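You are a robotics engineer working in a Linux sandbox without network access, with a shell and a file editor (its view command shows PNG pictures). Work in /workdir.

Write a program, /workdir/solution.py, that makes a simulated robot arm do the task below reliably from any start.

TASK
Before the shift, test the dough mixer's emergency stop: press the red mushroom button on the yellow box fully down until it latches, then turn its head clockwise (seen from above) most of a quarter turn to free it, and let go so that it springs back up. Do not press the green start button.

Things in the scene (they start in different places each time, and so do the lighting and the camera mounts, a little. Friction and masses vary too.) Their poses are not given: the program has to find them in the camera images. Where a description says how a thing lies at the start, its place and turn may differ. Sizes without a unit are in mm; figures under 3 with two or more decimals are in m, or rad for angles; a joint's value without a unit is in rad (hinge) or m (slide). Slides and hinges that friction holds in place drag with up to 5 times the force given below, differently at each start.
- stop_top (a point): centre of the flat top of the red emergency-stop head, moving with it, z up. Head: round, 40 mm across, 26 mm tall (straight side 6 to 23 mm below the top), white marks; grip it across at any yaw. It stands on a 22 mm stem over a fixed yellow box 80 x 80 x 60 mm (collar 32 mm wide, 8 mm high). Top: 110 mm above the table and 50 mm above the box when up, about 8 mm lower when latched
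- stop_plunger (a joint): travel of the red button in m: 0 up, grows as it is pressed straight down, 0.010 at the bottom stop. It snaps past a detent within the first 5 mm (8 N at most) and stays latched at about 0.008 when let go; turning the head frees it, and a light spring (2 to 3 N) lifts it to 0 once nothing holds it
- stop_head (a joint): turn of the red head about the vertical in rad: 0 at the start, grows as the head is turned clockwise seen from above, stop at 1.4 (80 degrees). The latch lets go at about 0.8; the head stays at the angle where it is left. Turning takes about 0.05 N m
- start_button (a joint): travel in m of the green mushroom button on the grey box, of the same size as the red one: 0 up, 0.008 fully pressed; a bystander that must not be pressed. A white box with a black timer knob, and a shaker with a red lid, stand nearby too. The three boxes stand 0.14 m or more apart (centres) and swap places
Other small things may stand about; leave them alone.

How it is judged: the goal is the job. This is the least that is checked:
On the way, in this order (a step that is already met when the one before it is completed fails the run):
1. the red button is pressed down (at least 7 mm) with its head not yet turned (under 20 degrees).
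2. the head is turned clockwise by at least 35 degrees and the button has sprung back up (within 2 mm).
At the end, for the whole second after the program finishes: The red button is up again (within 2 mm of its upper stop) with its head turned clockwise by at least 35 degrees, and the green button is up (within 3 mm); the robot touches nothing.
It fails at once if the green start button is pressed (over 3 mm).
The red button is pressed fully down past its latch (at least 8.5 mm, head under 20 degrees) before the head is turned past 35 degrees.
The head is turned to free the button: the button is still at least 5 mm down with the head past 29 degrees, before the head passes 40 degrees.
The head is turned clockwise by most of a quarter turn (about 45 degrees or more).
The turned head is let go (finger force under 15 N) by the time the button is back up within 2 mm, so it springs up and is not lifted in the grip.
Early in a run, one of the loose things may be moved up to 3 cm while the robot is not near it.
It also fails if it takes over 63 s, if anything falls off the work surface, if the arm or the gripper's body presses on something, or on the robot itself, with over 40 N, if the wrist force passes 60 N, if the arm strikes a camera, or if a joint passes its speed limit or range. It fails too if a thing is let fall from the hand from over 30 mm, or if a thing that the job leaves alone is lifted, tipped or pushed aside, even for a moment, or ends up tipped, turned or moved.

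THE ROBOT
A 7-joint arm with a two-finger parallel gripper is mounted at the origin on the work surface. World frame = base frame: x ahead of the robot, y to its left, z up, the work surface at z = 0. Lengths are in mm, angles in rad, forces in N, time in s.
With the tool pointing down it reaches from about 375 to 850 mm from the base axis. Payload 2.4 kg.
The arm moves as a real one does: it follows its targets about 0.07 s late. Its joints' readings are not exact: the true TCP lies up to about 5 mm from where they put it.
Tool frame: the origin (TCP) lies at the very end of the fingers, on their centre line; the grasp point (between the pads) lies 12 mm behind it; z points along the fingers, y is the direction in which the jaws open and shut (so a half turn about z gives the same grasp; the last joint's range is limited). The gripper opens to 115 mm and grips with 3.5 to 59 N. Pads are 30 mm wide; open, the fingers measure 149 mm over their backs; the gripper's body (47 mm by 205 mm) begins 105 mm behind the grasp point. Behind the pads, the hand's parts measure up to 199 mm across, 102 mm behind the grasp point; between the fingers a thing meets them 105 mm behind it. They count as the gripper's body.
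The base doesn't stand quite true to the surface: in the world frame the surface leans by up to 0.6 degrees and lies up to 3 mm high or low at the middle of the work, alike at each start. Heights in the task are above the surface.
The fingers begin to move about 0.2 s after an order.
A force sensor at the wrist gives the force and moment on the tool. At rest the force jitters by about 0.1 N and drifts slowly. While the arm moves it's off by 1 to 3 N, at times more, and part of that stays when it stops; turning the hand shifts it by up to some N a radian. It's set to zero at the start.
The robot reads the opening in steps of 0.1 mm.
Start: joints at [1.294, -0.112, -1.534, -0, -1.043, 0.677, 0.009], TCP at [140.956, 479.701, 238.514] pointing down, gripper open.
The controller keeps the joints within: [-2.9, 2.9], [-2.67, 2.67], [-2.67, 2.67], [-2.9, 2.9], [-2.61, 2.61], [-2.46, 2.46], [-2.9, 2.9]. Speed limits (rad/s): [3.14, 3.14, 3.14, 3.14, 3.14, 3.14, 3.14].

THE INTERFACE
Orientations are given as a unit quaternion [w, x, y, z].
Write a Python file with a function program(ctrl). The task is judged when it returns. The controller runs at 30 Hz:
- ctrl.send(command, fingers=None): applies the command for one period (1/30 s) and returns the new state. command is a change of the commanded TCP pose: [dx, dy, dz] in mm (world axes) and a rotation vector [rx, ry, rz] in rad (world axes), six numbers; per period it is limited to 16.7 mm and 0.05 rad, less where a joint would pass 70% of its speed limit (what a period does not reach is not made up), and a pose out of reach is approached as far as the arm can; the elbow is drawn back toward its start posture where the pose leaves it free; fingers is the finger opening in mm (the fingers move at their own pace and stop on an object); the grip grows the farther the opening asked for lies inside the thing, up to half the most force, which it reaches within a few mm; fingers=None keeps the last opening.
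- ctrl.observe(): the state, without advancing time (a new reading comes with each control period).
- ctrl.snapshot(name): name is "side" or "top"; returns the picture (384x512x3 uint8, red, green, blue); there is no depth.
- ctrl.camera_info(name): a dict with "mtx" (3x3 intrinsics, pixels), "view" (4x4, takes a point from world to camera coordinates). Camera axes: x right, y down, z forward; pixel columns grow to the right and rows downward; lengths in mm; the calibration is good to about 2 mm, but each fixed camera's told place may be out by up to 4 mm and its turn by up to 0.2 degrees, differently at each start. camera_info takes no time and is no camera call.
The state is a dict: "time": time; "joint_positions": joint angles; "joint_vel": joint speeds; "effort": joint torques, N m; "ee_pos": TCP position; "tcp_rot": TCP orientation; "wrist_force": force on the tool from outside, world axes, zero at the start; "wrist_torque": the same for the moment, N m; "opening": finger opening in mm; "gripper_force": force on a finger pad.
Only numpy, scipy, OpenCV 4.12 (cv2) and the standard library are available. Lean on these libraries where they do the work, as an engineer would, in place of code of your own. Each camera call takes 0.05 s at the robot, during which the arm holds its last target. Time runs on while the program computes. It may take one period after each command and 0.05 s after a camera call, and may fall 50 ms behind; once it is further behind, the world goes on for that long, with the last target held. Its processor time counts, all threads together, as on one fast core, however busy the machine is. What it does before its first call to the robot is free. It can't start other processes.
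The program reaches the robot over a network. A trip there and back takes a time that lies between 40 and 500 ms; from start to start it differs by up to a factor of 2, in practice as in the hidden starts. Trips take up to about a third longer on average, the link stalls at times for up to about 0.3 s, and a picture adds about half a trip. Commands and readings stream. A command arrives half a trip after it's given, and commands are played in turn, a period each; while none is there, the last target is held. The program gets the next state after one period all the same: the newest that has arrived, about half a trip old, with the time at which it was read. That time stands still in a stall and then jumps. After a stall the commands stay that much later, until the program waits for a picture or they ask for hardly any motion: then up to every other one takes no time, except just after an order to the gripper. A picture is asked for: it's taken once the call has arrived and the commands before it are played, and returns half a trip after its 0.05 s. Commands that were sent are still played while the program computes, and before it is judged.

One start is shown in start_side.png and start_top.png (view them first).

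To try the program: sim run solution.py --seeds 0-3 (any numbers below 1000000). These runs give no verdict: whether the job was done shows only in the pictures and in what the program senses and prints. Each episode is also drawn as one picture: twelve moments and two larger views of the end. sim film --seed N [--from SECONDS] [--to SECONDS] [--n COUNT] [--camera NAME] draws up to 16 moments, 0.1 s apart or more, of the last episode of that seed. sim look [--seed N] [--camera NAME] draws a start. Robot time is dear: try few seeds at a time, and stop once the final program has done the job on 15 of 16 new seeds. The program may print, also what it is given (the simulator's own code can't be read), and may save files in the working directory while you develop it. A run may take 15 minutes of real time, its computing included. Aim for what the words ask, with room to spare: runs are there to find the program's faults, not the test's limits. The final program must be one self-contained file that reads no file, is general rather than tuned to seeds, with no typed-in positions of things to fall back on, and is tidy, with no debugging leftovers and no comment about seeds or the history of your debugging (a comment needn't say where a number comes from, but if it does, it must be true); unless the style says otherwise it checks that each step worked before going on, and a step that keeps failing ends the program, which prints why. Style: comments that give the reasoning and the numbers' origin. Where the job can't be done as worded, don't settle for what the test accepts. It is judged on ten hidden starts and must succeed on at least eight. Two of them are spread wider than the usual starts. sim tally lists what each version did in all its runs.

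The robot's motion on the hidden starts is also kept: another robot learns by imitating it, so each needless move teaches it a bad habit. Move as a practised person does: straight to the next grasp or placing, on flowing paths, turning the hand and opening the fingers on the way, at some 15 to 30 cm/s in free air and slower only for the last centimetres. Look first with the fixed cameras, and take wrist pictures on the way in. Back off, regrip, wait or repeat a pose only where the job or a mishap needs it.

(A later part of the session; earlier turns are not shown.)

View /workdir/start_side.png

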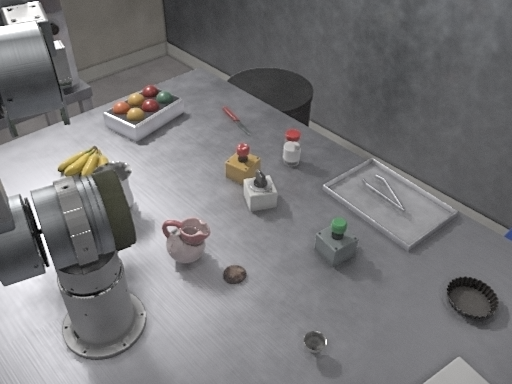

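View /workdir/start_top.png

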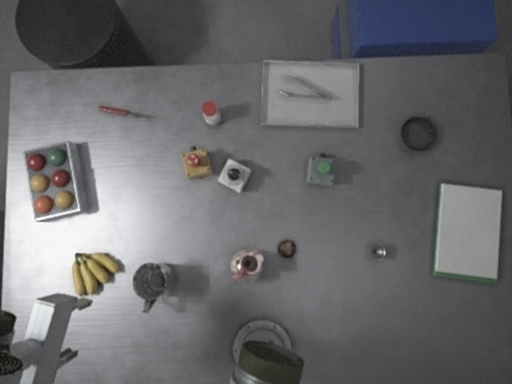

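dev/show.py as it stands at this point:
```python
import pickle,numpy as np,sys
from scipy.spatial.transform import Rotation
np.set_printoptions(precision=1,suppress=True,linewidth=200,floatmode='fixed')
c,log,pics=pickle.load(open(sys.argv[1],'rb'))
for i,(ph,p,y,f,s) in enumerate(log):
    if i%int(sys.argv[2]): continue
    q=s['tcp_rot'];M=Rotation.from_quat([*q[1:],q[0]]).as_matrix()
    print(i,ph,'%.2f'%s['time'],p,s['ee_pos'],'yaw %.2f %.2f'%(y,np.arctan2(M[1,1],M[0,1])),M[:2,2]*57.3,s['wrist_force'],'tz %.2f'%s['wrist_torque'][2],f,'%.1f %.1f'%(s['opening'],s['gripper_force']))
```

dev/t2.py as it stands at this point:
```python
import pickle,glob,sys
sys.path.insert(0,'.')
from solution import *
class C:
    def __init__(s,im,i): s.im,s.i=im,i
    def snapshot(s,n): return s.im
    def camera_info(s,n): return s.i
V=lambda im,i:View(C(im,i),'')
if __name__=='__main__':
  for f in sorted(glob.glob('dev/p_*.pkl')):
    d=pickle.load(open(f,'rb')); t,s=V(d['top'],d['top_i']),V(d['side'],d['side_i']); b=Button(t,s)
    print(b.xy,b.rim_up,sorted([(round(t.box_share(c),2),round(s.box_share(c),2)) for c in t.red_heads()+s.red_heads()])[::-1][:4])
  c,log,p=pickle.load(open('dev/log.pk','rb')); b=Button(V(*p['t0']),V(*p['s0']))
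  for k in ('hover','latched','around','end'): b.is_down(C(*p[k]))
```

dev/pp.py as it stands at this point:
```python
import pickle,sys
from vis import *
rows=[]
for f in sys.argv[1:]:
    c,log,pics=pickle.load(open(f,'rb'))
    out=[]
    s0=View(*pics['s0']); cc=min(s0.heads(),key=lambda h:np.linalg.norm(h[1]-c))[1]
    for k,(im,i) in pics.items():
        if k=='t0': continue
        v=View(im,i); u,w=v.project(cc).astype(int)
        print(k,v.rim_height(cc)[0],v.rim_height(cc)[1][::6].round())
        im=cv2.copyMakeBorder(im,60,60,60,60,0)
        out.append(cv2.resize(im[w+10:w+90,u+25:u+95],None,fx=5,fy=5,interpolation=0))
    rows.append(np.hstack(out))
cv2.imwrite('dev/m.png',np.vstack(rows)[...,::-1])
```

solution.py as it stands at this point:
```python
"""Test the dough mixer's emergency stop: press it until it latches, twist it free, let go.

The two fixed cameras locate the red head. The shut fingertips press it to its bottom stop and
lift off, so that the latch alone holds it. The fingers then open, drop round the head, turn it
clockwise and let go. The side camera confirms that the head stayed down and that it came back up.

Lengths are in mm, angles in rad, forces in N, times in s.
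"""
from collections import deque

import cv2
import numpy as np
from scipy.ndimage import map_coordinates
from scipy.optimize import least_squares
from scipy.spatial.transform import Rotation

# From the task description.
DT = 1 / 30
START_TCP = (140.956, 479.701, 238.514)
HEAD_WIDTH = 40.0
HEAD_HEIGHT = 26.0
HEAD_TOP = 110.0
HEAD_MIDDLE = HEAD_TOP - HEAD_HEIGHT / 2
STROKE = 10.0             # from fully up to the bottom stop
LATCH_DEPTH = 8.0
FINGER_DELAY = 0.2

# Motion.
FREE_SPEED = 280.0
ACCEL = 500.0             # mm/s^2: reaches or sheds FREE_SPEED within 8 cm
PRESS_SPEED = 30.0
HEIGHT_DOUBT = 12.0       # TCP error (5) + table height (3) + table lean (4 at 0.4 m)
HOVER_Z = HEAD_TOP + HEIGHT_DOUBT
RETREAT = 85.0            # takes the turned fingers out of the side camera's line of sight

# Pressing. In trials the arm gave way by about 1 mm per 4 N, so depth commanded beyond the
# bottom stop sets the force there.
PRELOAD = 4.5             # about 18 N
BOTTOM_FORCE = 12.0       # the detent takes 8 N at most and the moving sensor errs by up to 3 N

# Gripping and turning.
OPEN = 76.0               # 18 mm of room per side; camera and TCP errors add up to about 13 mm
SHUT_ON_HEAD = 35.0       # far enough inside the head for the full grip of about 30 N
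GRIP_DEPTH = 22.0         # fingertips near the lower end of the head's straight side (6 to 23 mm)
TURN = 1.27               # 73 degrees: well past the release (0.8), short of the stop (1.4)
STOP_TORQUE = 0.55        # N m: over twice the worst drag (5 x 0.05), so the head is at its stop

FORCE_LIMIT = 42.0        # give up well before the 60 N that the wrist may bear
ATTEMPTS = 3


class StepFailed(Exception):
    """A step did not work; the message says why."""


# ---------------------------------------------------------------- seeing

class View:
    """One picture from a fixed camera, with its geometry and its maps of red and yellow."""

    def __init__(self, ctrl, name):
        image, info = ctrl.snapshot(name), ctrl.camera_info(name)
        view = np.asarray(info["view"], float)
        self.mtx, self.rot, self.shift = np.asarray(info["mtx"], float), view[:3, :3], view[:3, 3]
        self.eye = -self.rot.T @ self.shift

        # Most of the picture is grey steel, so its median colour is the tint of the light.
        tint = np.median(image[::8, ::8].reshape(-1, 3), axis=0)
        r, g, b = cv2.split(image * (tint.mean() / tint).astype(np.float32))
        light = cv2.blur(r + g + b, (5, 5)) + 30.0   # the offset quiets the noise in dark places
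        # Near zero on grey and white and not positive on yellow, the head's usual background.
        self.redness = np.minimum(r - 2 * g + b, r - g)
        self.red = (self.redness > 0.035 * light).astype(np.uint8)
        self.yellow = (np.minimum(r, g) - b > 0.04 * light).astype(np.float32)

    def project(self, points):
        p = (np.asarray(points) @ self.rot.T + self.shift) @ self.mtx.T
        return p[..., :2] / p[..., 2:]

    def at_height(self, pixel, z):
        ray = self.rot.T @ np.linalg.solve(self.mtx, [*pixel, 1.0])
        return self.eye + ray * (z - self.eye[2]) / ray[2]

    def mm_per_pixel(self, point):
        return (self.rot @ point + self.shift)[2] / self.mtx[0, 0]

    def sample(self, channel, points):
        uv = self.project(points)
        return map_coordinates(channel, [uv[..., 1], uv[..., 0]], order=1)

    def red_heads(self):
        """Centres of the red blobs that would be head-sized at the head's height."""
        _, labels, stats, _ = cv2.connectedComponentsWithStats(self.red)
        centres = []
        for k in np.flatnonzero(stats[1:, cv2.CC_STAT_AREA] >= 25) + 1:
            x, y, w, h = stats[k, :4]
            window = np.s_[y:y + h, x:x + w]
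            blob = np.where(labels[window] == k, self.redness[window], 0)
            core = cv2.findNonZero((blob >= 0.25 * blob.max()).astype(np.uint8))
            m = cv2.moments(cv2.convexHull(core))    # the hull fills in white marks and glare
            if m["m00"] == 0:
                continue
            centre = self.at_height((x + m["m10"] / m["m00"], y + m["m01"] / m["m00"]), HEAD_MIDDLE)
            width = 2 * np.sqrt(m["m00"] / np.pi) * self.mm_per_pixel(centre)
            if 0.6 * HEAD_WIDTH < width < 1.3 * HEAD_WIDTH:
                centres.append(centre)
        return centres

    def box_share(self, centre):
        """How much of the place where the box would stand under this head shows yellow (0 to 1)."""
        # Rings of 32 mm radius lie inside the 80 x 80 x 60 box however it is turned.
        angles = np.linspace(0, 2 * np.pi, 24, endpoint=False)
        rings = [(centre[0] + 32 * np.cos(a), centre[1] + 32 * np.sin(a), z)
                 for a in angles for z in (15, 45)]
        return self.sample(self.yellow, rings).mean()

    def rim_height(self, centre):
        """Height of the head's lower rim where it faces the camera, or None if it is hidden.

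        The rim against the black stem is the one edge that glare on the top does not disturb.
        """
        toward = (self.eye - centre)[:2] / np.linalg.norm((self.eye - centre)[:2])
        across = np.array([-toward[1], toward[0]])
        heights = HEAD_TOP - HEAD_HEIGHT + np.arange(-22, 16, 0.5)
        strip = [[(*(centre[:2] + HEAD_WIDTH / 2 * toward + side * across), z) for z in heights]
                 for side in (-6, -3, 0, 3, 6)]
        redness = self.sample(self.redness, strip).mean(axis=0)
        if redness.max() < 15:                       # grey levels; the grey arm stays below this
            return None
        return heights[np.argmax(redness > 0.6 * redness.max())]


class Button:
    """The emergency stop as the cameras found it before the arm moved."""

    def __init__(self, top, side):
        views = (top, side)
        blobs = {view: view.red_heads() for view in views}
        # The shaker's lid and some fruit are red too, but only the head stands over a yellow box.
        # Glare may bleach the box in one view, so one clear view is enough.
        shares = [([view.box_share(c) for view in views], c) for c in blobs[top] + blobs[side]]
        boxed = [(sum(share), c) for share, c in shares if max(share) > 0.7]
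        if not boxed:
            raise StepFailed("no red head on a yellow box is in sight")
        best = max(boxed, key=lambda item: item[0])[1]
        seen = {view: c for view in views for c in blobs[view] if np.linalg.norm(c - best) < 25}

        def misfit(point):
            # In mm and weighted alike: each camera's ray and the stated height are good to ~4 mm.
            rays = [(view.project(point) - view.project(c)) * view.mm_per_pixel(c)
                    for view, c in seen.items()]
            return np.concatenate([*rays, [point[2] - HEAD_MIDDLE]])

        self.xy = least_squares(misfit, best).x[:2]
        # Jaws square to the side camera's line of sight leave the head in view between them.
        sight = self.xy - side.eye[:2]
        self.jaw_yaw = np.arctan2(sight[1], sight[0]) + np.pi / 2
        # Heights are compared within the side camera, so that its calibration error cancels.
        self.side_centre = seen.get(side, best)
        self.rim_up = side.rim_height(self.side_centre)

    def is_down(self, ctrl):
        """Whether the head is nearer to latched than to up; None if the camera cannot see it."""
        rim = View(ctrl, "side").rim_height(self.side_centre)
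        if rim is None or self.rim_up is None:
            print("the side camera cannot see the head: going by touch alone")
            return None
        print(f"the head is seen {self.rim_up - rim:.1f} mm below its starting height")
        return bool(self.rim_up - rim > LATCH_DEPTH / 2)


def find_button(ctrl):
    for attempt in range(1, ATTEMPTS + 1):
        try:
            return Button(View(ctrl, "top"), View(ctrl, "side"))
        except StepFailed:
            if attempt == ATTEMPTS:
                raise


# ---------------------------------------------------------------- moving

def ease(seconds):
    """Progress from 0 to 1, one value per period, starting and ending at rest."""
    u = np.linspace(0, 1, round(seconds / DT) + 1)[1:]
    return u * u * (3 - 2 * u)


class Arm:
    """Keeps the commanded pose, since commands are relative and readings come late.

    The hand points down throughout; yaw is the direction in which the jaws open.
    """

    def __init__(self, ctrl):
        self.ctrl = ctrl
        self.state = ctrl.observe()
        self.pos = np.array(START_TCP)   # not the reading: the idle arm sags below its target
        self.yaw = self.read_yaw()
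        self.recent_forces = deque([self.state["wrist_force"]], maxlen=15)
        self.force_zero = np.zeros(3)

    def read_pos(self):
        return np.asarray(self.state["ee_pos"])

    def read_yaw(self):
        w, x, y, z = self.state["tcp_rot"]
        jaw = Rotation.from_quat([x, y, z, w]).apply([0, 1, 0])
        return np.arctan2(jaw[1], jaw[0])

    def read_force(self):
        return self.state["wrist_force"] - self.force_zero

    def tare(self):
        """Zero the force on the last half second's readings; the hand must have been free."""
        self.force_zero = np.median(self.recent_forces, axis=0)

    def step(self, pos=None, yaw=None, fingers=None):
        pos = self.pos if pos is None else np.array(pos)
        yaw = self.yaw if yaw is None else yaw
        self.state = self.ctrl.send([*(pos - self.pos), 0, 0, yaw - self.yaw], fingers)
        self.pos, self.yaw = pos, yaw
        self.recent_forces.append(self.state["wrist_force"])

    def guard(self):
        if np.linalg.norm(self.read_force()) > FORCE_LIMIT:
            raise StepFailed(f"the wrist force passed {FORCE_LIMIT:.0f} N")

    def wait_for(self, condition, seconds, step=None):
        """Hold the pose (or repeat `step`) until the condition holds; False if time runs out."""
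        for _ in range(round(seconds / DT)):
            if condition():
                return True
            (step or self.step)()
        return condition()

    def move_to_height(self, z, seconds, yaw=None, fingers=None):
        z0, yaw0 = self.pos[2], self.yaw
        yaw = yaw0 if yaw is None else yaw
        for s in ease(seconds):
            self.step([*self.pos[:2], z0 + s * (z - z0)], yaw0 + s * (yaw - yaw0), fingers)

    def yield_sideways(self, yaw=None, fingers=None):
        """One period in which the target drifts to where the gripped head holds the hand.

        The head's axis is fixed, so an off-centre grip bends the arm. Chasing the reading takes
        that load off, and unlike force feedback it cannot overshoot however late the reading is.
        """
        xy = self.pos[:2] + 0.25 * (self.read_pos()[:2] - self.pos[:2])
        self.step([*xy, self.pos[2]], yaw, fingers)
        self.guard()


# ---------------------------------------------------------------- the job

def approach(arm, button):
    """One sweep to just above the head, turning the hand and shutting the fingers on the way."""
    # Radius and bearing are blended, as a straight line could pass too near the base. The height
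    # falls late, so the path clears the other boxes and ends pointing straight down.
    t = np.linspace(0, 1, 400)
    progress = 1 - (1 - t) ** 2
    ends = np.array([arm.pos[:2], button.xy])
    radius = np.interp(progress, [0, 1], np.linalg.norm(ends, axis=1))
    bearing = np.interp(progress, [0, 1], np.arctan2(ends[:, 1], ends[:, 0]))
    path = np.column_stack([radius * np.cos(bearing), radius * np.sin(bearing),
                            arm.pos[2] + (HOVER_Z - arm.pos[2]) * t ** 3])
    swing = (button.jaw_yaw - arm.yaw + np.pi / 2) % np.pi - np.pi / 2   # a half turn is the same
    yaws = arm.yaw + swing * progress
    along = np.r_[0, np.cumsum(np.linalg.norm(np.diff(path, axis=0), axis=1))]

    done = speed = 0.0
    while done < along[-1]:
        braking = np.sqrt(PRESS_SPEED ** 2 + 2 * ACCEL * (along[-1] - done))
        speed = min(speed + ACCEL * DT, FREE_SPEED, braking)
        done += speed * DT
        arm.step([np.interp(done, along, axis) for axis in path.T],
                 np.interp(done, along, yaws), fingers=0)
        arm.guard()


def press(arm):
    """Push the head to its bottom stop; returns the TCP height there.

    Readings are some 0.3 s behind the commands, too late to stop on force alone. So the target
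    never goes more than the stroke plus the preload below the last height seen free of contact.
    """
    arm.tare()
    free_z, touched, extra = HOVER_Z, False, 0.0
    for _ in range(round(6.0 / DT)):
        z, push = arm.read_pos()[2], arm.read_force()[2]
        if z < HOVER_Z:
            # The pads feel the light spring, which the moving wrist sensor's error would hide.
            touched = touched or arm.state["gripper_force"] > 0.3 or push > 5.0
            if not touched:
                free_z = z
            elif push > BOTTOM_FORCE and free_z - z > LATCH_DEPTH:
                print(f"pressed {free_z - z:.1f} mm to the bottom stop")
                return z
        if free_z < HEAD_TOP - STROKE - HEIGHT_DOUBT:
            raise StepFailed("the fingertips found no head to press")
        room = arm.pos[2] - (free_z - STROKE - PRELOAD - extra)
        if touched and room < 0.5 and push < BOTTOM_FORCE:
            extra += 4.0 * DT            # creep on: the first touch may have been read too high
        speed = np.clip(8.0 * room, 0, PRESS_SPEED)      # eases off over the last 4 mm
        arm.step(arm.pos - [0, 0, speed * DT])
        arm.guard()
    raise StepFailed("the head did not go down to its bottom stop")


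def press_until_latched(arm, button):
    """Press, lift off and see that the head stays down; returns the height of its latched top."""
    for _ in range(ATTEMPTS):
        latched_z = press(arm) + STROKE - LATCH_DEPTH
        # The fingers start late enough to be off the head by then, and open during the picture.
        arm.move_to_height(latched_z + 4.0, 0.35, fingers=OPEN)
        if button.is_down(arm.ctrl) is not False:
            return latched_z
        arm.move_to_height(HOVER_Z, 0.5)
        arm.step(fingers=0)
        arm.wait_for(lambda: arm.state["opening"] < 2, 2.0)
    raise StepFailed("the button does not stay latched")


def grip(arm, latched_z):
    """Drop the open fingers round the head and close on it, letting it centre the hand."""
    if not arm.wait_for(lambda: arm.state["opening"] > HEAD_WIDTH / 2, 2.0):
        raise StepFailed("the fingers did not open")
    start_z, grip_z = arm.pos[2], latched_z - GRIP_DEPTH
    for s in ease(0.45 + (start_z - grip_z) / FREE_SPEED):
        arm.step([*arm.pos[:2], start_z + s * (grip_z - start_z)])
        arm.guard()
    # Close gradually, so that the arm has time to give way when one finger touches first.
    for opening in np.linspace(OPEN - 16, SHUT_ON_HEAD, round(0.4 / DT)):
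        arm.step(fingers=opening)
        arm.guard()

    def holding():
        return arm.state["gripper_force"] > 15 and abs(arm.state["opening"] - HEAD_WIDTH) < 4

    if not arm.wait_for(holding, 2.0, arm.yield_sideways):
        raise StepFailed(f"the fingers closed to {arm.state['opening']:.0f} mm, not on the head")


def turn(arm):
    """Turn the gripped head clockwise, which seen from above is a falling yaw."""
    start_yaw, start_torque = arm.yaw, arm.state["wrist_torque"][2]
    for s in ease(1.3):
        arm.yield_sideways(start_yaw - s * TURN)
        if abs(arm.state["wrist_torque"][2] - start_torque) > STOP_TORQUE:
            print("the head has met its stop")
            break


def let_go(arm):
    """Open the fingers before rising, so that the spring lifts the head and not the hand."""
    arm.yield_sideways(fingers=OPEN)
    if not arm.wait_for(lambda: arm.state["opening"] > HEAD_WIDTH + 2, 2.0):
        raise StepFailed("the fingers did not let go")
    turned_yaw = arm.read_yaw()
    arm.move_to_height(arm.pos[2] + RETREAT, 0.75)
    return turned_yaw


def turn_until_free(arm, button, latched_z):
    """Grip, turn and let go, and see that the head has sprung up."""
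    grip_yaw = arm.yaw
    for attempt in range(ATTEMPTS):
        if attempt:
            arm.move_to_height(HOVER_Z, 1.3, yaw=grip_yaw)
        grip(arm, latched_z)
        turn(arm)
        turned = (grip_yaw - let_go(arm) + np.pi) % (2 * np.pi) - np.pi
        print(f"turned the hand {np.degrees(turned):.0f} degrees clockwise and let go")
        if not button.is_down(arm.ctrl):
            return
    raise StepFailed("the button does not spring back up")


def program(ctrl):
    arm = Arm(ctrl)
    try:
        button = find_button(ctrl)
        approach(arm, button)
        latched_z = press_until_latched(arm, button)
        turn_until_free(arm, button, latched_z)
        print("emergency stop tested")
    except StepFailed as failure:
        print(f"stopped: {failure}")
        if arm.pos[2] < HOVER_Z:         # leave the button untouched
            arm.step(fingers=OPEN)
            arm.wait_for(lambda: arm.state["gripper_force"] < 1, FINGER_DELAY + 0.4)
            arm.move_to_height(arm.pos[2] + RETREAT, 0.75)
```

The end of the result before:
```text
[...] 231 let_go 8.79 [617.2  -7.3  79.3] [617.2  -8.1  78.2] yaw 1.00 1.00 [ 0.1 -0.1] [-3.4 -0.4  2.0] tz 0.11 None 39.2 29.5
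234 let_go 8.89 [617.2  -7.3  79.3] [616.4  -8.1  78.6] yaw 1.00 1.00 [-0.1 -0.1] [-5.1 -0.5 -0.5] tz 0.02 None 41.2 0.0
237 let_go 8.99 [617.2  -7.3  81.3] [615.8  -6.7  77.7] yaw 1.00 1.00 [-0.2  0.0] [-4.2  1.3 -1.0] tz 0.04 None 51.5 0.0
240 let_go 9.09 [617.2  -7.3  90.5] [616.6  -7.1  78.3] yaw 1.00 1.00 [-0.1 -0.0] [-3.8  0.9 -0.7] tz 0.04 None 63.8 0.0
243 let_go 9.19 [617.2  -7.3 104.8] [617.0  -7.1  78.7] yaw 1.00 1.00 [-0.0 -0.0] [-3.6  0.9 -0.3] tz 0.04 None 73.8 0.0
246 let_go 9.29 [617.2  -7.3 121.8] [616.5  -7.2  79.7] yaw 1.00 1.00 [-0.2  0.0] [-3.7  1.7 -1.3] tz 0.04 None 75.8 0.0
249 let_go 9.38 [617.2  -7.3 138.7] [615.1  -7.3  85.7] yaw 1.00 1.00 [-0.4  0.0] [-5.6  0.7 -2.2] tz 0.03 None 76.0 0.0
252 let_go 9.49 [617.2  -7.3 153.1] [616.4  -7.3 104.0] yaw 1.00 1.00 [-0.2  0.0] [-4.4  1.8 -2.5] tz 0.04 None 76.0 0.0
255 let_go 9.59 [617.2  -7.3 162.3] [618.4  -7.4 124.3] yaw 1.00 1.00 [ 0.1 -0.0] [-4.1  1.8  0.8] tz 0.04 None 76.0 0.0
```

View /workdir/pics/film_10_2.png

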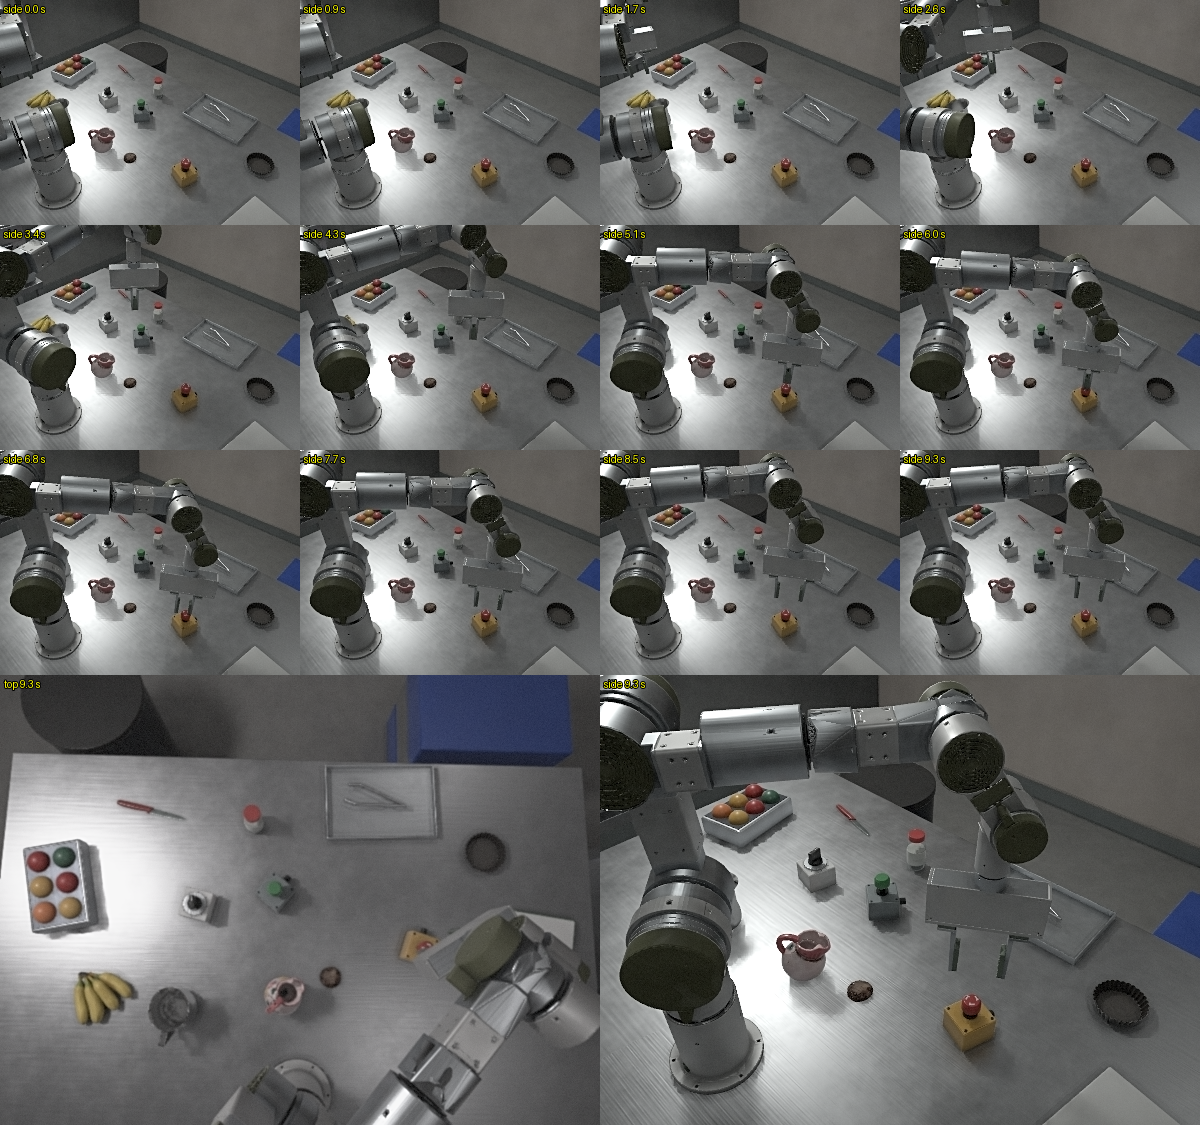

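```bash
cd /workdir; python3 - <<'E'
s=open('solution.py').read()
def rep(a,b):
    global s
    assert a in s,a
    s=s.replace(a,b)
rep('''        # The fingers start late enough to be off the head by then, and open during the picture.
        arm.move_to_height(latched_z + 4.0, 0.35, fingers=OPEN)
        if button''','''        # Rise past the head's upper position, so that only the latch can be keeping it down.
        arm.move_to_height(latched_z + LATCH_DEPTH + 3.0, 0.3)
        # Fingers that open under load stick to the head and drag the arm sideways.
        if not arm.wait_for(lambda: arm.state["gripper_force"] < 2 and arm.read_force()[2] < 6, 2.0):
            raise StepFailed("the fingertips did not come off the head")
        arm.step(fingers=OPEN)           # they open while the picture is taken
        if button''')
rep('''arm.state["opening"] > HEAD_WIDTH / 2, 2.0):
        raise StepFailed("the fingers did not open")
    start_z, grip_z = arm.pos[2], latched_z - GRIP_DEPTH
    for s in ease(0.45 + (start_z - grip_z) / FREE_SPEED):
        arm.step([*arm.pos[:2], start_z + s * (grip_z - start_z)])
        arm.guard()
    # Close gradually, so that the arm has time to give way when one finger touches first.
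    for opening in np.linspace(OPEN - 16, SHUT_ON_HEAD, round(0.4 / DT)):
''','''arm.state["opening"] > HEAD_WIDTH / 2, 2.0):
        raise StepFailed("the fingers did not open")
    # At about 120 mm/s the fingers finish opening before they are down at the head's top.
    start_z, grip_z = arm.pos[2], latched_z - GRIP_DEPTH
    descent = ease(0.6)
    for k, s in enumerate(descent):
        landing = (len(descent) - k) * DT < FINGER_DELAY     # ordered now, they move on arrival
        arm.step([*arm.pos[:2], start_z + s * (grip_z - start_z)], fingers=NEAR if landing else OPEN)
        arm.guard()
    # The rest at half speed, so that a finger that touches first does not knock the arm.
    for opening in np.linspace(NEAR, SHUT_ON_HEAD, round(0.4 / DT)):
''')
rep('''SHUT_ON_HEAD =''','''NEAR = 60.0               # an opening that as a rule still clears the head
SHUT_ON_HEAD =''')
rep('''            arm.step(fingers=OPEN)
            arm.wait_for(lambda: arm.state["gripper_force"] < 1, FINGER_DELAY + 0.4)
''','''            if arm.state["opening"] > HEAD_WIDTH / 2:
                arm.step(fingers=OPEN)
                arm.wait_for(lambda: arm.state["opening"] > NEAR, 1.0)
''')
open('solution.py','w').write(s)
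E
cat solution.py dev/wrap.txt > dev/logged.py; rm dev/r_*; sim run dev/logged.py --seeds 2,4,5 || sim run dev/logged.py --seeds 2-4
```

```text
seed 2: ran (13.02 s)
  peaks (forces smoothed over 0.04 s; joint_speed as a share of its limit): {'wrist_N': 17.85, 'joint_speed': 0.46}
  printed:
    pressed 10.8 mm to the bottom stop
    the head is seen 6.5 mm below its starting height
    turned the hand 73 degrees clockwise and let go
    the head is seen -0.5 mm below its starting height
    emergency stop tested
    /workdir/dev/r_03d640ea.pk
seed 4: ran (11.8 s)
  peaks (forces smoothed over 0.04 s; joint_speed as a share of its limit): {'wrist_N': 14.84, 'joint_speed': 0.46}
  printed:
    pressed 10.9 mm to the bottom stop
    the head is seen 8.0 mm below its starting height
    turned the hand 73 degrees clockwise and let go
    the head is seen 0.0 mm below its starting height
    emergency stop tested
    /workdir/dev/r_04461f4f.pk
seed 5: ran (10.58 s)
  peaks (forces smoothed over 0.04 s; joint_speed as a share of its limit): {'wrist_N': 18.38, 'joint_speed': 0.46}
  printed:
    pressed 10.8 mm to the bottom stop
    the head is seen 10.0 mm below its starting height
    turned the hand 73 degrees clockwise and let go
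    the head is seen -0.5 mm below its starting height
    emergency stop tested
    /workdir/dev/r_0331d68e.pk
seed 2 drawn, picture: /workdir/pics/film_13_2.png
seed 4 drawn, picture: /workdir/pics/film_13_4.png
seed 5 drawn, picture: /workdir/pics/film_13_5.png
3 run
```

```bash
cd /workdir; python3 dev/show.py dev/r_03d640ea.pk 3 | tail -n +50; echo;  python3 dev/show.py dev/r_0331d68e.pk 3 | grep -v approach | head -50
cat > dev/pp.py <<'E'
import pickle,sys,glob
from t2 import *
np.set_printoptions(precision=1,suppress=True,linewidth=200)
rows=[]
for f in sorted(glob.glob('dev/r_*.pk')):
    _,log,p=pickle.load(open(f,'rb'))
    t,s=V(*p[0][1:]),V(*p[1][1:]); b=Button(t,s); out=[]
    g=[l for l in log if l[0]=='turn']
    e0=g[0][4]['ee_pos'][:2]-b.xy; e1=g[-1][4]['ee_pos'][:2]-b.xy
    print(f,b.xy,e0,e1,'maxF',{k:round(max(np.linalg.norm(l[4]['wrist_force']) for l in log if l[0]==k)) for k in ('press_until_latched','grip','turn')})
    for n,im,i in p:
        v=V(im,i); u,w=v.project(b.side_centre).astype(int)
        im=cv2.copyMakeBorder(im,60,60,60,60,0)
        out.append(cv2.resize(im[w+35:w+85,u+35:u+85],None,fx=5,fy=5,interpolation=0))
    rows.append(np.hstack(out[:4]))
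if len(rows)%2: rows.append(rows[0]*0)
h=len(rows)//2
cv2.imwrite('dev/m.png',np.hstack([np.vstack(rows[:h]),np.vstack(rows[h:])])[...,::-1])
E
python3 dev/pp.py
```

View /workdir/dev/m.png

```text
147 press 5.67 [ 397.1 -330.2  100.1] [ 397.4 -330.1  109.8] yaw 2.12 2.12 [ 0.0 -0.0] [-0.3 -0.8  0.8] tz 0.01 None 0.4 0.9
150 press 5.78 [ 397.1 -330.2   97.8] [ 397.4 -330.4  108.4] yaw 2.12 2.12 [ 0.0 -0.0] [-1.9  0.3  7.0] tz -0.00 None 0.4 3.0
153 press 5.88 [ 397.1 -330.2   96.9] [ 397.3 -330.2  104.3] yaw 2.12 2.12 [ 0.0 -0.0] [-0.5 -1.2  1.8] tz 0.02 None 0.4 1.0
156 press 5.97 [ 397.1 -330.2   96.5] [ 397.5 -330.3  100.8] yaw 2.12 2.12 [ 0.0 -0.0] [-0.8  0.2  2.1] tz 0.01 None 0.4 1.4
159 press_until_latched 6.08 [ 397.1 -330.2   98.5] [ 397.8 -330.6  100.0] yaw 2.12 2.12 [ 0.1 -0.1] [-2.2  0.9 16.3] tz -0.00 None 0.4 8.7
162 press_until_latched 6.17 [ 397.1 -330.2  106.1] [ 397.9 -330.7  100.0] yaw 2.12 2.12 [ 0.1 -0.1] [-2.4  1.6 14.9] tz -0.00 None 0.4 7.4
165 press_until_latched 6.28 [ 397.1 -330.2  112.5] [ 397.9 -330.7  100.0] yaw 2.12 2.12 [ 0.1 -0.1] [-2.6  1.8 17.1] tz -0.01 None 0.4 8.7
168 press_until_latched 6.38 [ 397.1 -330.2  113.0] [ 397.9 -330.7  100.0] yaw 2.12 2.12 [ 0.1 -0.1] [-2.6  2.0 17.8] tz -0.01 None 0.4 9.2
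171 press_until_latched 6.47 [ 397.1 -330.2  113.0] [ 397.5 -330.4  100.3] yaw 2.12 2.12 [ 0.0 -0.0] [-0.3  0.3  2.9] tz 0.00 None 0.4 1.7
174 grip 7.02 [ 397.1 -330.2  113.0] [ 397.1 -330.1  112.3] yaw 2.12 2.12 [-0.0  0.0] [-0.4 -0.7 -0.3] tz 0.02 None 6.4 0.0
177 grip 7.12 [ 397.1 -330.2  113.0] [ 397.1 -330.1  112.7] yaw 2.12 2.12 [-0.0 -0.0] [-0.4 -0.7 -0.4] tz 0.02 None 18.0 0.0
180 grip 7.22 [ 397.1 -330.2  111.9] [ 397.2 -330.1  112.8] yaw 2.12 2.12 [-0.0 -0.0] [-0.6 -0.6 -0.4] tz 0.01 76.0 30.2 0.0
183 grip 7.32 [ 397.1 -330.2  106.8] [ 397.2 -330.1  112.9] yaw 2.12 2.12 [-0.0 -0.0] [-1.0 -0.7 -0.5] tz 0.02 76.0 42.6 0.0
186 grip 7.42 [ 397.1 -330.2   99.3] [ 397.2 -330.1  113.0] yaw 2.12 2.12 [-0.0 -0.0] [-0.6 -0.7 -0.6] tz 0.01 76.0 54.9 0.0
189 grip 7.52 [ 397.1 -330.2   91.1] [ 397.2 -330.1  113.0] yaw 2.12 2.12 [-0.0 -0.0] [-0.6 -0.6 -0.6] tz 0.01 76.0 67.5 0.0
192 grip 7.62 [ 397.1 -330.2   84.2] [ 397.4 -330.4  112.7] yaw 2.12 2.12 [ 0.0 -0.1] [-0.8 -0.8  0.9] tz 0.01 60.0 74.8 0.0
195 grip 7.72 [ 397.1 -330.2   80.3] [ 399.2 -331.8  106.7] yaw 2.12 2.12 [ 0.3 -0.3] [-0.1 -1.5 -0.6] tz 0.01 60.0 75.9 0.0
198 grip 7.82 [ 397.1 -330.2   80.0] [ 397.1 -330.2   95.2] yaw 2.12 2.12 [ 0.0 -0.0] [-2.0 -0.7 -0.0] tz 0.02 57.72727272727273 76.0 0.0
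201 grip 7.92 [ 397.1 -330.2   80.0] [ 396.4 -329.8   86.0] yaw 2.12 2.12 [-0.1  0.1] [-1.1 -1.3 -0.7] tz 0.01 50.90909090909091 76.0 0.0
204 grip 8.02 [ 397.1 -330.2   80.0] [ 396.3 -329.7   80.6] yaw 2.12 2.12 [-0.1  0.1] [-0.6 -0.8 -0.4] tz 0.01 44.09090909090909 76.0 0.0
207 grip 8.12 [ 397.1 -330.2   80.0] [ 396.4 -329.9   79.7] yaw 2.12 2.12 [-0.1  0.1] [-0.4 -0.3  0.1] tz 0.01 37.272727272727266 71.0 0.0
210 grip 8.22 [ 397.1 -330.3   80.0] [ 397.1 -330.4   80.1] yaw 2.12 2.12 [ 0.0 -0.0] [-0.5 -1.0 -0.3] tz 0.02 None 61.9 0.0
213 grip 8.32 [ 396.9 -330.2   80.0] [ 396.9 -330.3   79.9] yaw 2.12 2.12 [-0.0  0.0] [-0.7 -0.5 -0.6] tz 0.01 None 57.1 0.0
216 grip 8.42 [ 397.0 -330.3   80.0] [ 397.0 -330.3   80.0] yaw 2.12 2.12 [-0.0 -0.0] [-0.4 -0.9 -0.4] tz 0.01 None 50.6 0.0
219 grip 8.52 [ 396.9 -330.3   80.0] [ 396.9 -330.3   79.9] yaw 2.12 2.12 [-0.0  0.0] [-0.5 -0.9 -0.4] tz 0.01 None 43.8 0.0
222 turn 8.62 [ 396.9 -330.2   80.0] [ 396.9 -330.0   79.9] yaw 2.12 2.12 [-0.0  0.0] [-1.1  0.3  0.4] tz 0.02 None 39.3 29.5
225 turn 8.72 [ 396.9 -330.1   80.0] [ 396.9 -330.1   80.0] yaw 2.08 2.12 [-0.0  0.0] [-0.7  0.0  0.4] tz -0.00 None 39.3 29.5
228 turn 8.82 [ 396.9 -330.1   80.0] [ 396.9 -330.1   80.0] yaw 2.01 2.12 [-0.0  0.0] [-0.6 -0.1  0.7] tz 0.00 None 39.3 29.5
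231 turn 8.92 [ 396.9 -330.1   80.0] [ 396.9 -330.1   80.0] yaw 1.91 2.12 [-0.0  0.0] [-0.9  0.0  0.5] tz 0.04 None 39.3 29.5
234 turn 9.02 [ 396.9 -330.1   80.0] [ 397.0 -330.2   80.0] yaw 1.79 2.09 [-0.0  0.0] [-1.4 -0.2  0.3] tz 0.15 None 39.3 29.5
237 turn 9.12 [ 397.0 -330.2   80.0] [ 397.2 -330.5   80.0] yaw 1.65 2.03 [ 0.0 -0.0] [-0.4 -1.2 -0.2] tz 0.16 None 39.3 29.5
240 turn 9.22 [ 397.2 -330.5   80.0] [ 397.5 -331.0   80.0] yaw 1.51 1.93 [ 0.1 -0.1] [ 0.0 -1.7 -2.7] tz 0.16 None 39.3 29.5
243 turn 9.32 [ 397.4 -330.9   80.0] [ 397.7 -331.5   80.1] yaw 1.36 1.82 [ 0.1 -0.2] [-1.2 -3.4 -1.0] tz 0.18 None 39.3 29.5
246 turn 9.42 [ 397.6 -331.4   80.0] [ 397.9 -332.3   80.1] yaw 1.22 1.68 [ 0.1 -0.2] [-2.2 -3.9 -1.8] tz 0.18 None 39.3 29.5
249 turn 9.52 [ 397.8 -332.1   80.0] [ 398.0 -333.1   80.2] yaw 1.09 1.54 [ 0.2 -0.3] [-2.4 -6.6 -3.3] tz 0.18 None 39.3 29.5
252 turn 9.62 [ 397.9 -332.9   80.0] [ 397.9 -334.0   80.3] yaw 0.99 1.39 [ 0.2 -0.4] [-2.8 -7.0 -2.8] tz 0.18 None 39.3 29.5
255 turn 9.72 [ 397.9 -333.7   80.0] [ 397.9 -334.9   80.4] yaw 0.91 1.25 [ 0.2 -0.4] [-1.8 -7.3  2.7] tz 0.20 None 39.3 29.5
258 turn 9.82 [ 397.8 -334.6   80.0] [ 397.6 -335.6   79.6] yaw 0.86 1.12 [ 0.2 -0.5] [-3.3 -8.7  0.4] tz 0.18 None 39.3 29.5
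261 let_go 9.92 [ 397.6 -335.4   80.0] [ 397.3 -336.3   79.2] yaw 0.85 1.01 [ 0.1 -0.5] [-4.3 -8.1  2.3] tz 0.19 76.0 39.3 29.5
264 let_go 10.01 [ 397.6 -335.4   80.0] [ 397.0 -336.8   79.1] yaw 0.85 0.93 [ 0.1 -0.4] [-4.9 -5.9  3.3] tz 0.18 None 39.3 29.5
267 let_go 10.12 [ 397.6 -335.4   80.0] [ 396.8 -337.3   78.9] yaw 0.85 0.87 [ 0.1 -0.4] [-3.9 -6.1  1.7] tz 0.17 None 39.3 29.5
270 let_go 10.22 [ 397.6 -335.4   80.0] [ 396.7 -337.5   78.7] yaw 0.85 0.85 [ 0.1 -0.3] [-3.4 -4.2  2.3] tz 0.16 None 39.3 29.5
273 let_go 10.32 [ 397.6 -335.4   80.0] [ 396.7 -337.5   78.9] yaw 0.85 0.85 [ 0.0 -0.3] [-3.3 -4.1  1.6] tz 0.16 None 39.3 29.5
276 let_go 10.42 [ 397.6 -335.4   80.0] [ 397.0 -336.4   79.2] yaw 0.85 0.85 [ 0.0 -0.1] [-1.9 -0.5  0.2] tz 0.02 None 44.3 0.0
279 let_go 10.52 [ 397.6 -335.4   84.3] [ 396.7 -335.4   78.7] yaw 0.85 0.85 [-0.0  0.0] [-1.7 -0.4 -1.0] tz 0.01 None 55.8 0.0
282 let_go 10.62 [ 397.6 -335.4   95.5] [ 397.5 -335.6   79.4] yaw 0.85 0.85 [ 0.0 -0.0] [-1.1 -0.1 -0.6] tz 0.01 None 68.0 0.0
285 let_go 10.72 [ 397.6 -335.4  111.1] [ 397.5 -336.0   79.7] yaw 0.85 0.85 [ 0.0 -0.0] [-1.4 -0.1 -0.5] tz 0.00 None 74.9 0.0
288 let_go 10.82 [ 397.6 -335.4  128.3] [ 397.0 -335.5   80.9] yaw 0.85 0.85 [-0.1  0.1] [-1.3 -1.2 -0.8] tz 0.01 None 75.9 0.0
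291 let_go 10.92 [ 397.6 -335.4  144.7] [ 395.2 -333.7   88.4] yaw 0.85 0.85 [-0.4  0.3] [-2.3  0.1 -0.7] tz 0.02 None 76.0 0.0
294 let_go 11.02 [ 397.6 -335.4  157.6] [ 396.9 -335.2  105.6] yaw 0.85 0.85 [-0.2  0.1] [-1.9 -0.2 -0.3] tz 0.01 None 76.0 0.0
297 let_go 11.12 [ 397.6 -335.4  164.5] [ 398.0 -336.1  125.0] yaw 0.85 0.85 [ 0.0 -0.0] [-3.6  0.3  0.1] tz 0.02 None 76.0 0.0

51 press 2.46 [389.9 384.1 120.0] [387.8 383.9 143.7] yaw 2.61 2.61 [-0.2 -0.2] [-0.8 -1.8 -0.3] tz -0.02 None 0.4 0.0
54 press 2.56 [389.9 384.1 117.0] [388.6 384.0 130.3] yaw 2.61 2.61 [-0.2 -0.1] [ 1.2 -1.1 -1.4] tz -0.00 None 0.4 0.0
57 press 2.66 [389.9 384.1 114.0] [388.7 384.3 122.6] yaw 2.61 2.61 [-0.1 -0.1] [ 0.7  0.1 -1.1] tz -0.01 None 0.4 0.0
60 press 2.76 [389.9 384.1 111.0] [389.5 384.7 120.5] yaw 2.61 2.61 [-0.0  0.0] [ 0.4 -0.6 -0.5] tz -0.00 None 0.4 0.0
63 press 2.86 [389.9 384.1 108.0] [390.5 385.4 118.5] yaw 2.61 2.61 [0.1 0.1] [ 0.0  0.0 -0.2] tz -0.01 None 0.4 0.0
66 press 2.96 [389.9 384.1 105.0] [389.8 384.8 114.8] yaw 2.61 2.61 [0.0 0.0] [ 0.9 -0.5 -0.4] tz -0.01 None 0.4 0.0
69 press 3.06 [389.9 384.1 102.0] [389.9 384.4 111.4] yaw 2.61 2.61 [0.0 0.0] [ 0.4 -0.6 -0.4] tz -0.01 None 0.4 0.0
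72 press 3.16 [389.9 384.1  99.0] [390.0 384.3 108.2] yaw 2.61 2.61 [0.0 0.0] [ 0.4 -1.3  0.1] tz -0.01 None 0.4 0.0
75 press 3.26 [389.9 384.1  96.0] [390.0 384.2 105.2] yaw 2.61 2.61 [0.0 0.0] [-0.3 -0.5  2.0] tz -0.01 None 0.4 0.8
78 press 3.36 [389.9 384.1  93.5] [390.0 384.3 103.8] yaw 2.61 2.61 [0.0 0.0] [-1.3 -1.0  6.6] tz -0.04 None 0.4 3.0
81 press 3.45 [389.9 384.1  92.4] [389.9 384.2 100.0] yaw 2.61 2.61 [-0.0  0.0] [-1.4 -1.1  1.8] tz -0.02 None 0.4 1.2
84 press 3.56 [389.9 384.1  92.0] [390.1 384.2  96.1] yaw 2.61 2.61 [0.0 0.0] [ 0.2 -0.9  2.3] tz -0.01 None 0.4 1.4
87 press 3.66 [389.9 384.1  91.6] [390.4 384.2  95.4] yaw 2.61 2.61 [ 0.0 -0.0] [-1.9 -2.5 16.2] tz -0.03 None 0.4 9.1
90 press_until_latched 3.76 [389.9 384.1  96.0] [390.6 384.4  95.4] yaw 2.61 2.61 [0.1 0.0] [-2.2 -2.2 14.9] tz -0.06 None 0.4 7.5
93 press_until_latched 3.86 [389.9 384.1 104.0] [390.7 384.3  95.4] yaw 2.61 2.61 [0.1 0.0] [-2.4 -2.9 17.9] tz -0.05 None 0.4 9.3
96 press_until_latched 3.95 [389.9 384.1 108.4] [390.7 384.4  95.4] yaw 2.61 2.61 [0.1 0.0] [-2.8 -2.8 17.7] tz -0.06 None 0.4 9.0
99 press_until_latched 4.06 [389.9 384.1 108.4] [390.6 384.4  95.4] yaw 2.61 2.61 [0.1 0.0] [-2.3 -2.7 16.9] tz -0.05 None 0.4 8.6
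102 press_until_latched 4.15 [389.9 384.1 108.4] [389.9 384.0  96.5] yaw 2.61 2.61 [-0.0 -0.1] [0.1 0.1 0.4] tz -0.00 76.0 0.4 1.2
105 grip 4.68 [389.9 384.1 108.4] [390.1 384.0 107.8] yaw 2.61 2.61 [ 0.0 -0.0] [ 0.4 -0.3 -0.6] tz -0.01 None 9.9 0.0
108 grip 4.78 [389.9 384.1 108.4] [390.0 384.0 108.1] yaw 2.61 2.61 [ 0.0 -0.0] [ 0.1 -0.3 -0.4] tz -0.01 None 20.9 0.0
111 grip 4.88 [389.9 384.1 105.9] [390.1 384.0 108.2] yaw 2.61 2.61 [ 0.0 -0.0] [ 0.3 -0.1 -0.6] tz -0.01 76.0 34.3 0.0
114 grip 4.97 [389.9 384.1  99.8] [390.1 384.0 108.3] yaw 2.61 2.61 [ 0.0 -0.0] [ 0.2 -0.2 -0.7] tz -0.02 76.0 45.7 0.0
117 grip 5.08 [389.9 384.1  91.9] [390.1 384.0 108.3] yaw 2.61 2.61 [ 0.0 -0.0] [ 0.4 -0.1 -0.5] tz -0.01 76.0 59.2 0.0
120 grip 5.17 [389.9 384.1  83.9] [390.1 384.0 108.3] yaw 2.61 2.61 [ 0.0 -0.0] [ 0.4 -0.2 -0.4] tz -0.01 76.0 70.4 0.0
123 grip 5.28 [389.9 384.1  77.8] [391.2 385.1 107.0] yaw 2.61 2.61 [0.2 0.2] [ 0.4 -0.3  0.7] tz -0.00 60.0 75.3 0.0
126 grip 5.38 [389.9 384.1  75.4] [391.4 385.3  97.7] yaw 2.61 2.61 [0.2 0.2] [-0.1  0.6 -0.7] tz -0.00 60.0 75.9 0.0
129 grip 5.48 [389.9 384.1  75.4] [389.5 383.5  85.5] yaw 2.61 2.61 [-0.0 -0.1] [ 0.4 -0.3 -1.6] tz -0.02 55.45454545454545 76.0 0.0
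132 grip 5.58 [389.9 384.1  75.4] [389.5 383.4  78.1] yaw 2.61 2.61 [-0.1 -0.1] [ 1.4  0.1 -1.6] tz -0.00 48.63636363636363 76.0 0.0
135 grip 5.67 [389.9 384.1  75.4] [389.3 383.3  75.0] yaw 2.61 2.61 [-0.1 -0.1] [ 0.2 -0.8 -1.5] tz -0.00 41.81818181818181 75.5 0.0
138 grip 5.78 [389.9 384.1  75.4] [390.0 383.9  75.5] yaw 2.61 2.61 [ 0.0 -0.0] [0.5 0.1 0.2] tz -0.01 35.0 66.5 0.0
141 grip 5.88 [390.1 384.1  75.4] [389.9 383.8  75.1] yaw 2.61 2.61 [-0.0 -0.0] [-0.2 -0.9 -0.3] tz -0.00 None 60.4 0.0
144 grip 5.98 [390.0 384.0  75.4] [390.2 384.1  75.5] yaw 2.61 2.61 [ 0.0 -0.0] [ 0.4 -0.1  0.0] tz 0.00 None 53.9 0.0
147 grip 6.08 [390.1 384.0  75.4] [390.2 383.8  75.2] yaw 2.61 2.61 [ 0.0 -0.0] [ 1.6 -1.1  0.5] tz -0.00 None 47.1 1.3
150 grip 6.18 [390.6 383.7  75.4] [392.4 382.8  75.5] yaw 2.61 2.61 [ 0.2 -0.1] [ 7.0 -5.8  0.1] tz -0.03 None 40.4 4.2
153 turn 6.28 [391.7 383.1  75.4] [392.6 382.7  75.5] yaw 2.60 2.61 [ 0.2 -0.1] [ 6.4 -5.0 -0.8] tz -0.03 None 39.3 29.5
156 turn 6.38 [392.3 382.8  75.4] [392.6 382.6  75.5] yaw 2.55 2.61 [ 0.2 -0.1] [ 6.2 -4.9 -0.4] tz -0.04 None 39.3 29.5
159 turn 6.48 [392.5 382.7  75.4] [392.7 382.5  75.5] yaw 2.47 2.61 [ 0.2 -0.0] [ 5.2 -3.9 -0.4] tz -0.02 None 39.3 29.5
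162 turn 6.58 [392.7 382.5  75.4] [392.9 382.4  75.4] yaw 2.36 2.60 [0.1 0.0] [ 3.3 -2.1  0.5] tz 0.10 None 39.3 29.5
165 turn 6.67 [392.9 382.4  75.4] [393.1 382.3  75.3] yaw 2.24 2.56 [0.1 0.0] [ 3.2 -1.5  2.1] tz 0.09 None 39.3 29.5
168 turn 6.78 [393.0 382.4  75.4] [393.1 382.3  75.1] yaw 2.10 2.47 [0.1 0.0] [ 1.2 -1.6  1.4] tz 0.10 None 39.3 29.5
171 turn 6.88 [393.1 382.3  75.4] [393.2 382.3  75.2] yaw 1.95 2.37 [0.1 0.0] [2.9 0.4 0.5] tz 0.12 None 39.3 29.5
174 turn 6.97 [393.2 382.3  75.4] [393.2 382.3  75.2] yaw 1.81 2.25 [0.1 0.0] [ 2.0 -0.3  0.8] tz 0.12 None 39.3 29.5
177 turn 7.08 [393.2 382.3  75.4] [393.3 382.3  75.2] yaw 1.67 2.12 [0.1 0.1] [ 0.7 -0.9  1.9] tz 0.13 None 39.3 29.5
180 turn 7.17 [393.3 382.3  75.4] [393.3 382.4  75.1] yaw 1.55 1.97 [0.1 0.1] [-0.4  0.8  2.4] tz 0.13 None 39.3 29.5
183 turn 7.28 [393.3 382.4  75.4] [393.4 382.4  75.0] yaw 1.45 1.81 [0.1 0.1] [ 1.8 -0.7  3.1] tz 0.12 None 39.3 29.5
186 turn 7.38 [393.4 382.4  75.4] [393.4 382.5  75.0] yaw 1.38 1.69 [0.1 0.1] [ 2.9 -0.7  2.0] tz 0.15 None 39.3 29.5
189 turn 7.47 [393.4 382.5  75.4] [393.5 382.5  74.9] yaw 1.34 1.57 [0.1 0.1] [ 3.1 -0.8  2.0] tz 0.14 None 39.3 29.5
192 let_go 7.58 [393.5 382.5  75.4] [393.5 382.6  74.9] yaw 1.34 1.46 [0.1 0.1] [ 2.0 -1.7  1.9] tz 0.15 None 39.3 29.5
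195 let_go 7.68 [393.5 382.5  75.4] [393.6 382.6  74.8] yaw 1.34 1.39 [0.1 0.1] [ 1.2 -0.6  1.7] tz 0.14 None 39.3 29.5
198 let_go 7.78 [393.5 382.5  75.4] [393.6 382.6  74.7] yaw 1.34 1.35 [0.1 0.1] [ 2.3 -0.5  2.5] tz 0.14 None 39.3 29.5
dev/r_0331d68e.pk [389.9 384.1] [ 2.7 -1.5] [ 3.6 -1.6] maxF {'press_until_latched': 19, 'grip': 9, 'turn': 8}
dev/r_03d640ea.pk [ 397.1 -330.2] [-0.2  0.2] [ 0.3 -5.9] maxF {'press_until_latched': 18, 'grip': 3, 'turn': 9}
dev/r_04461f4f.pk [ 588.4 -127.1] [ 2.5 -2.8] [ 3.4 -5.5] maxF {'press_until_latched': 15, 'grip': 7, 'turn': 6}
```

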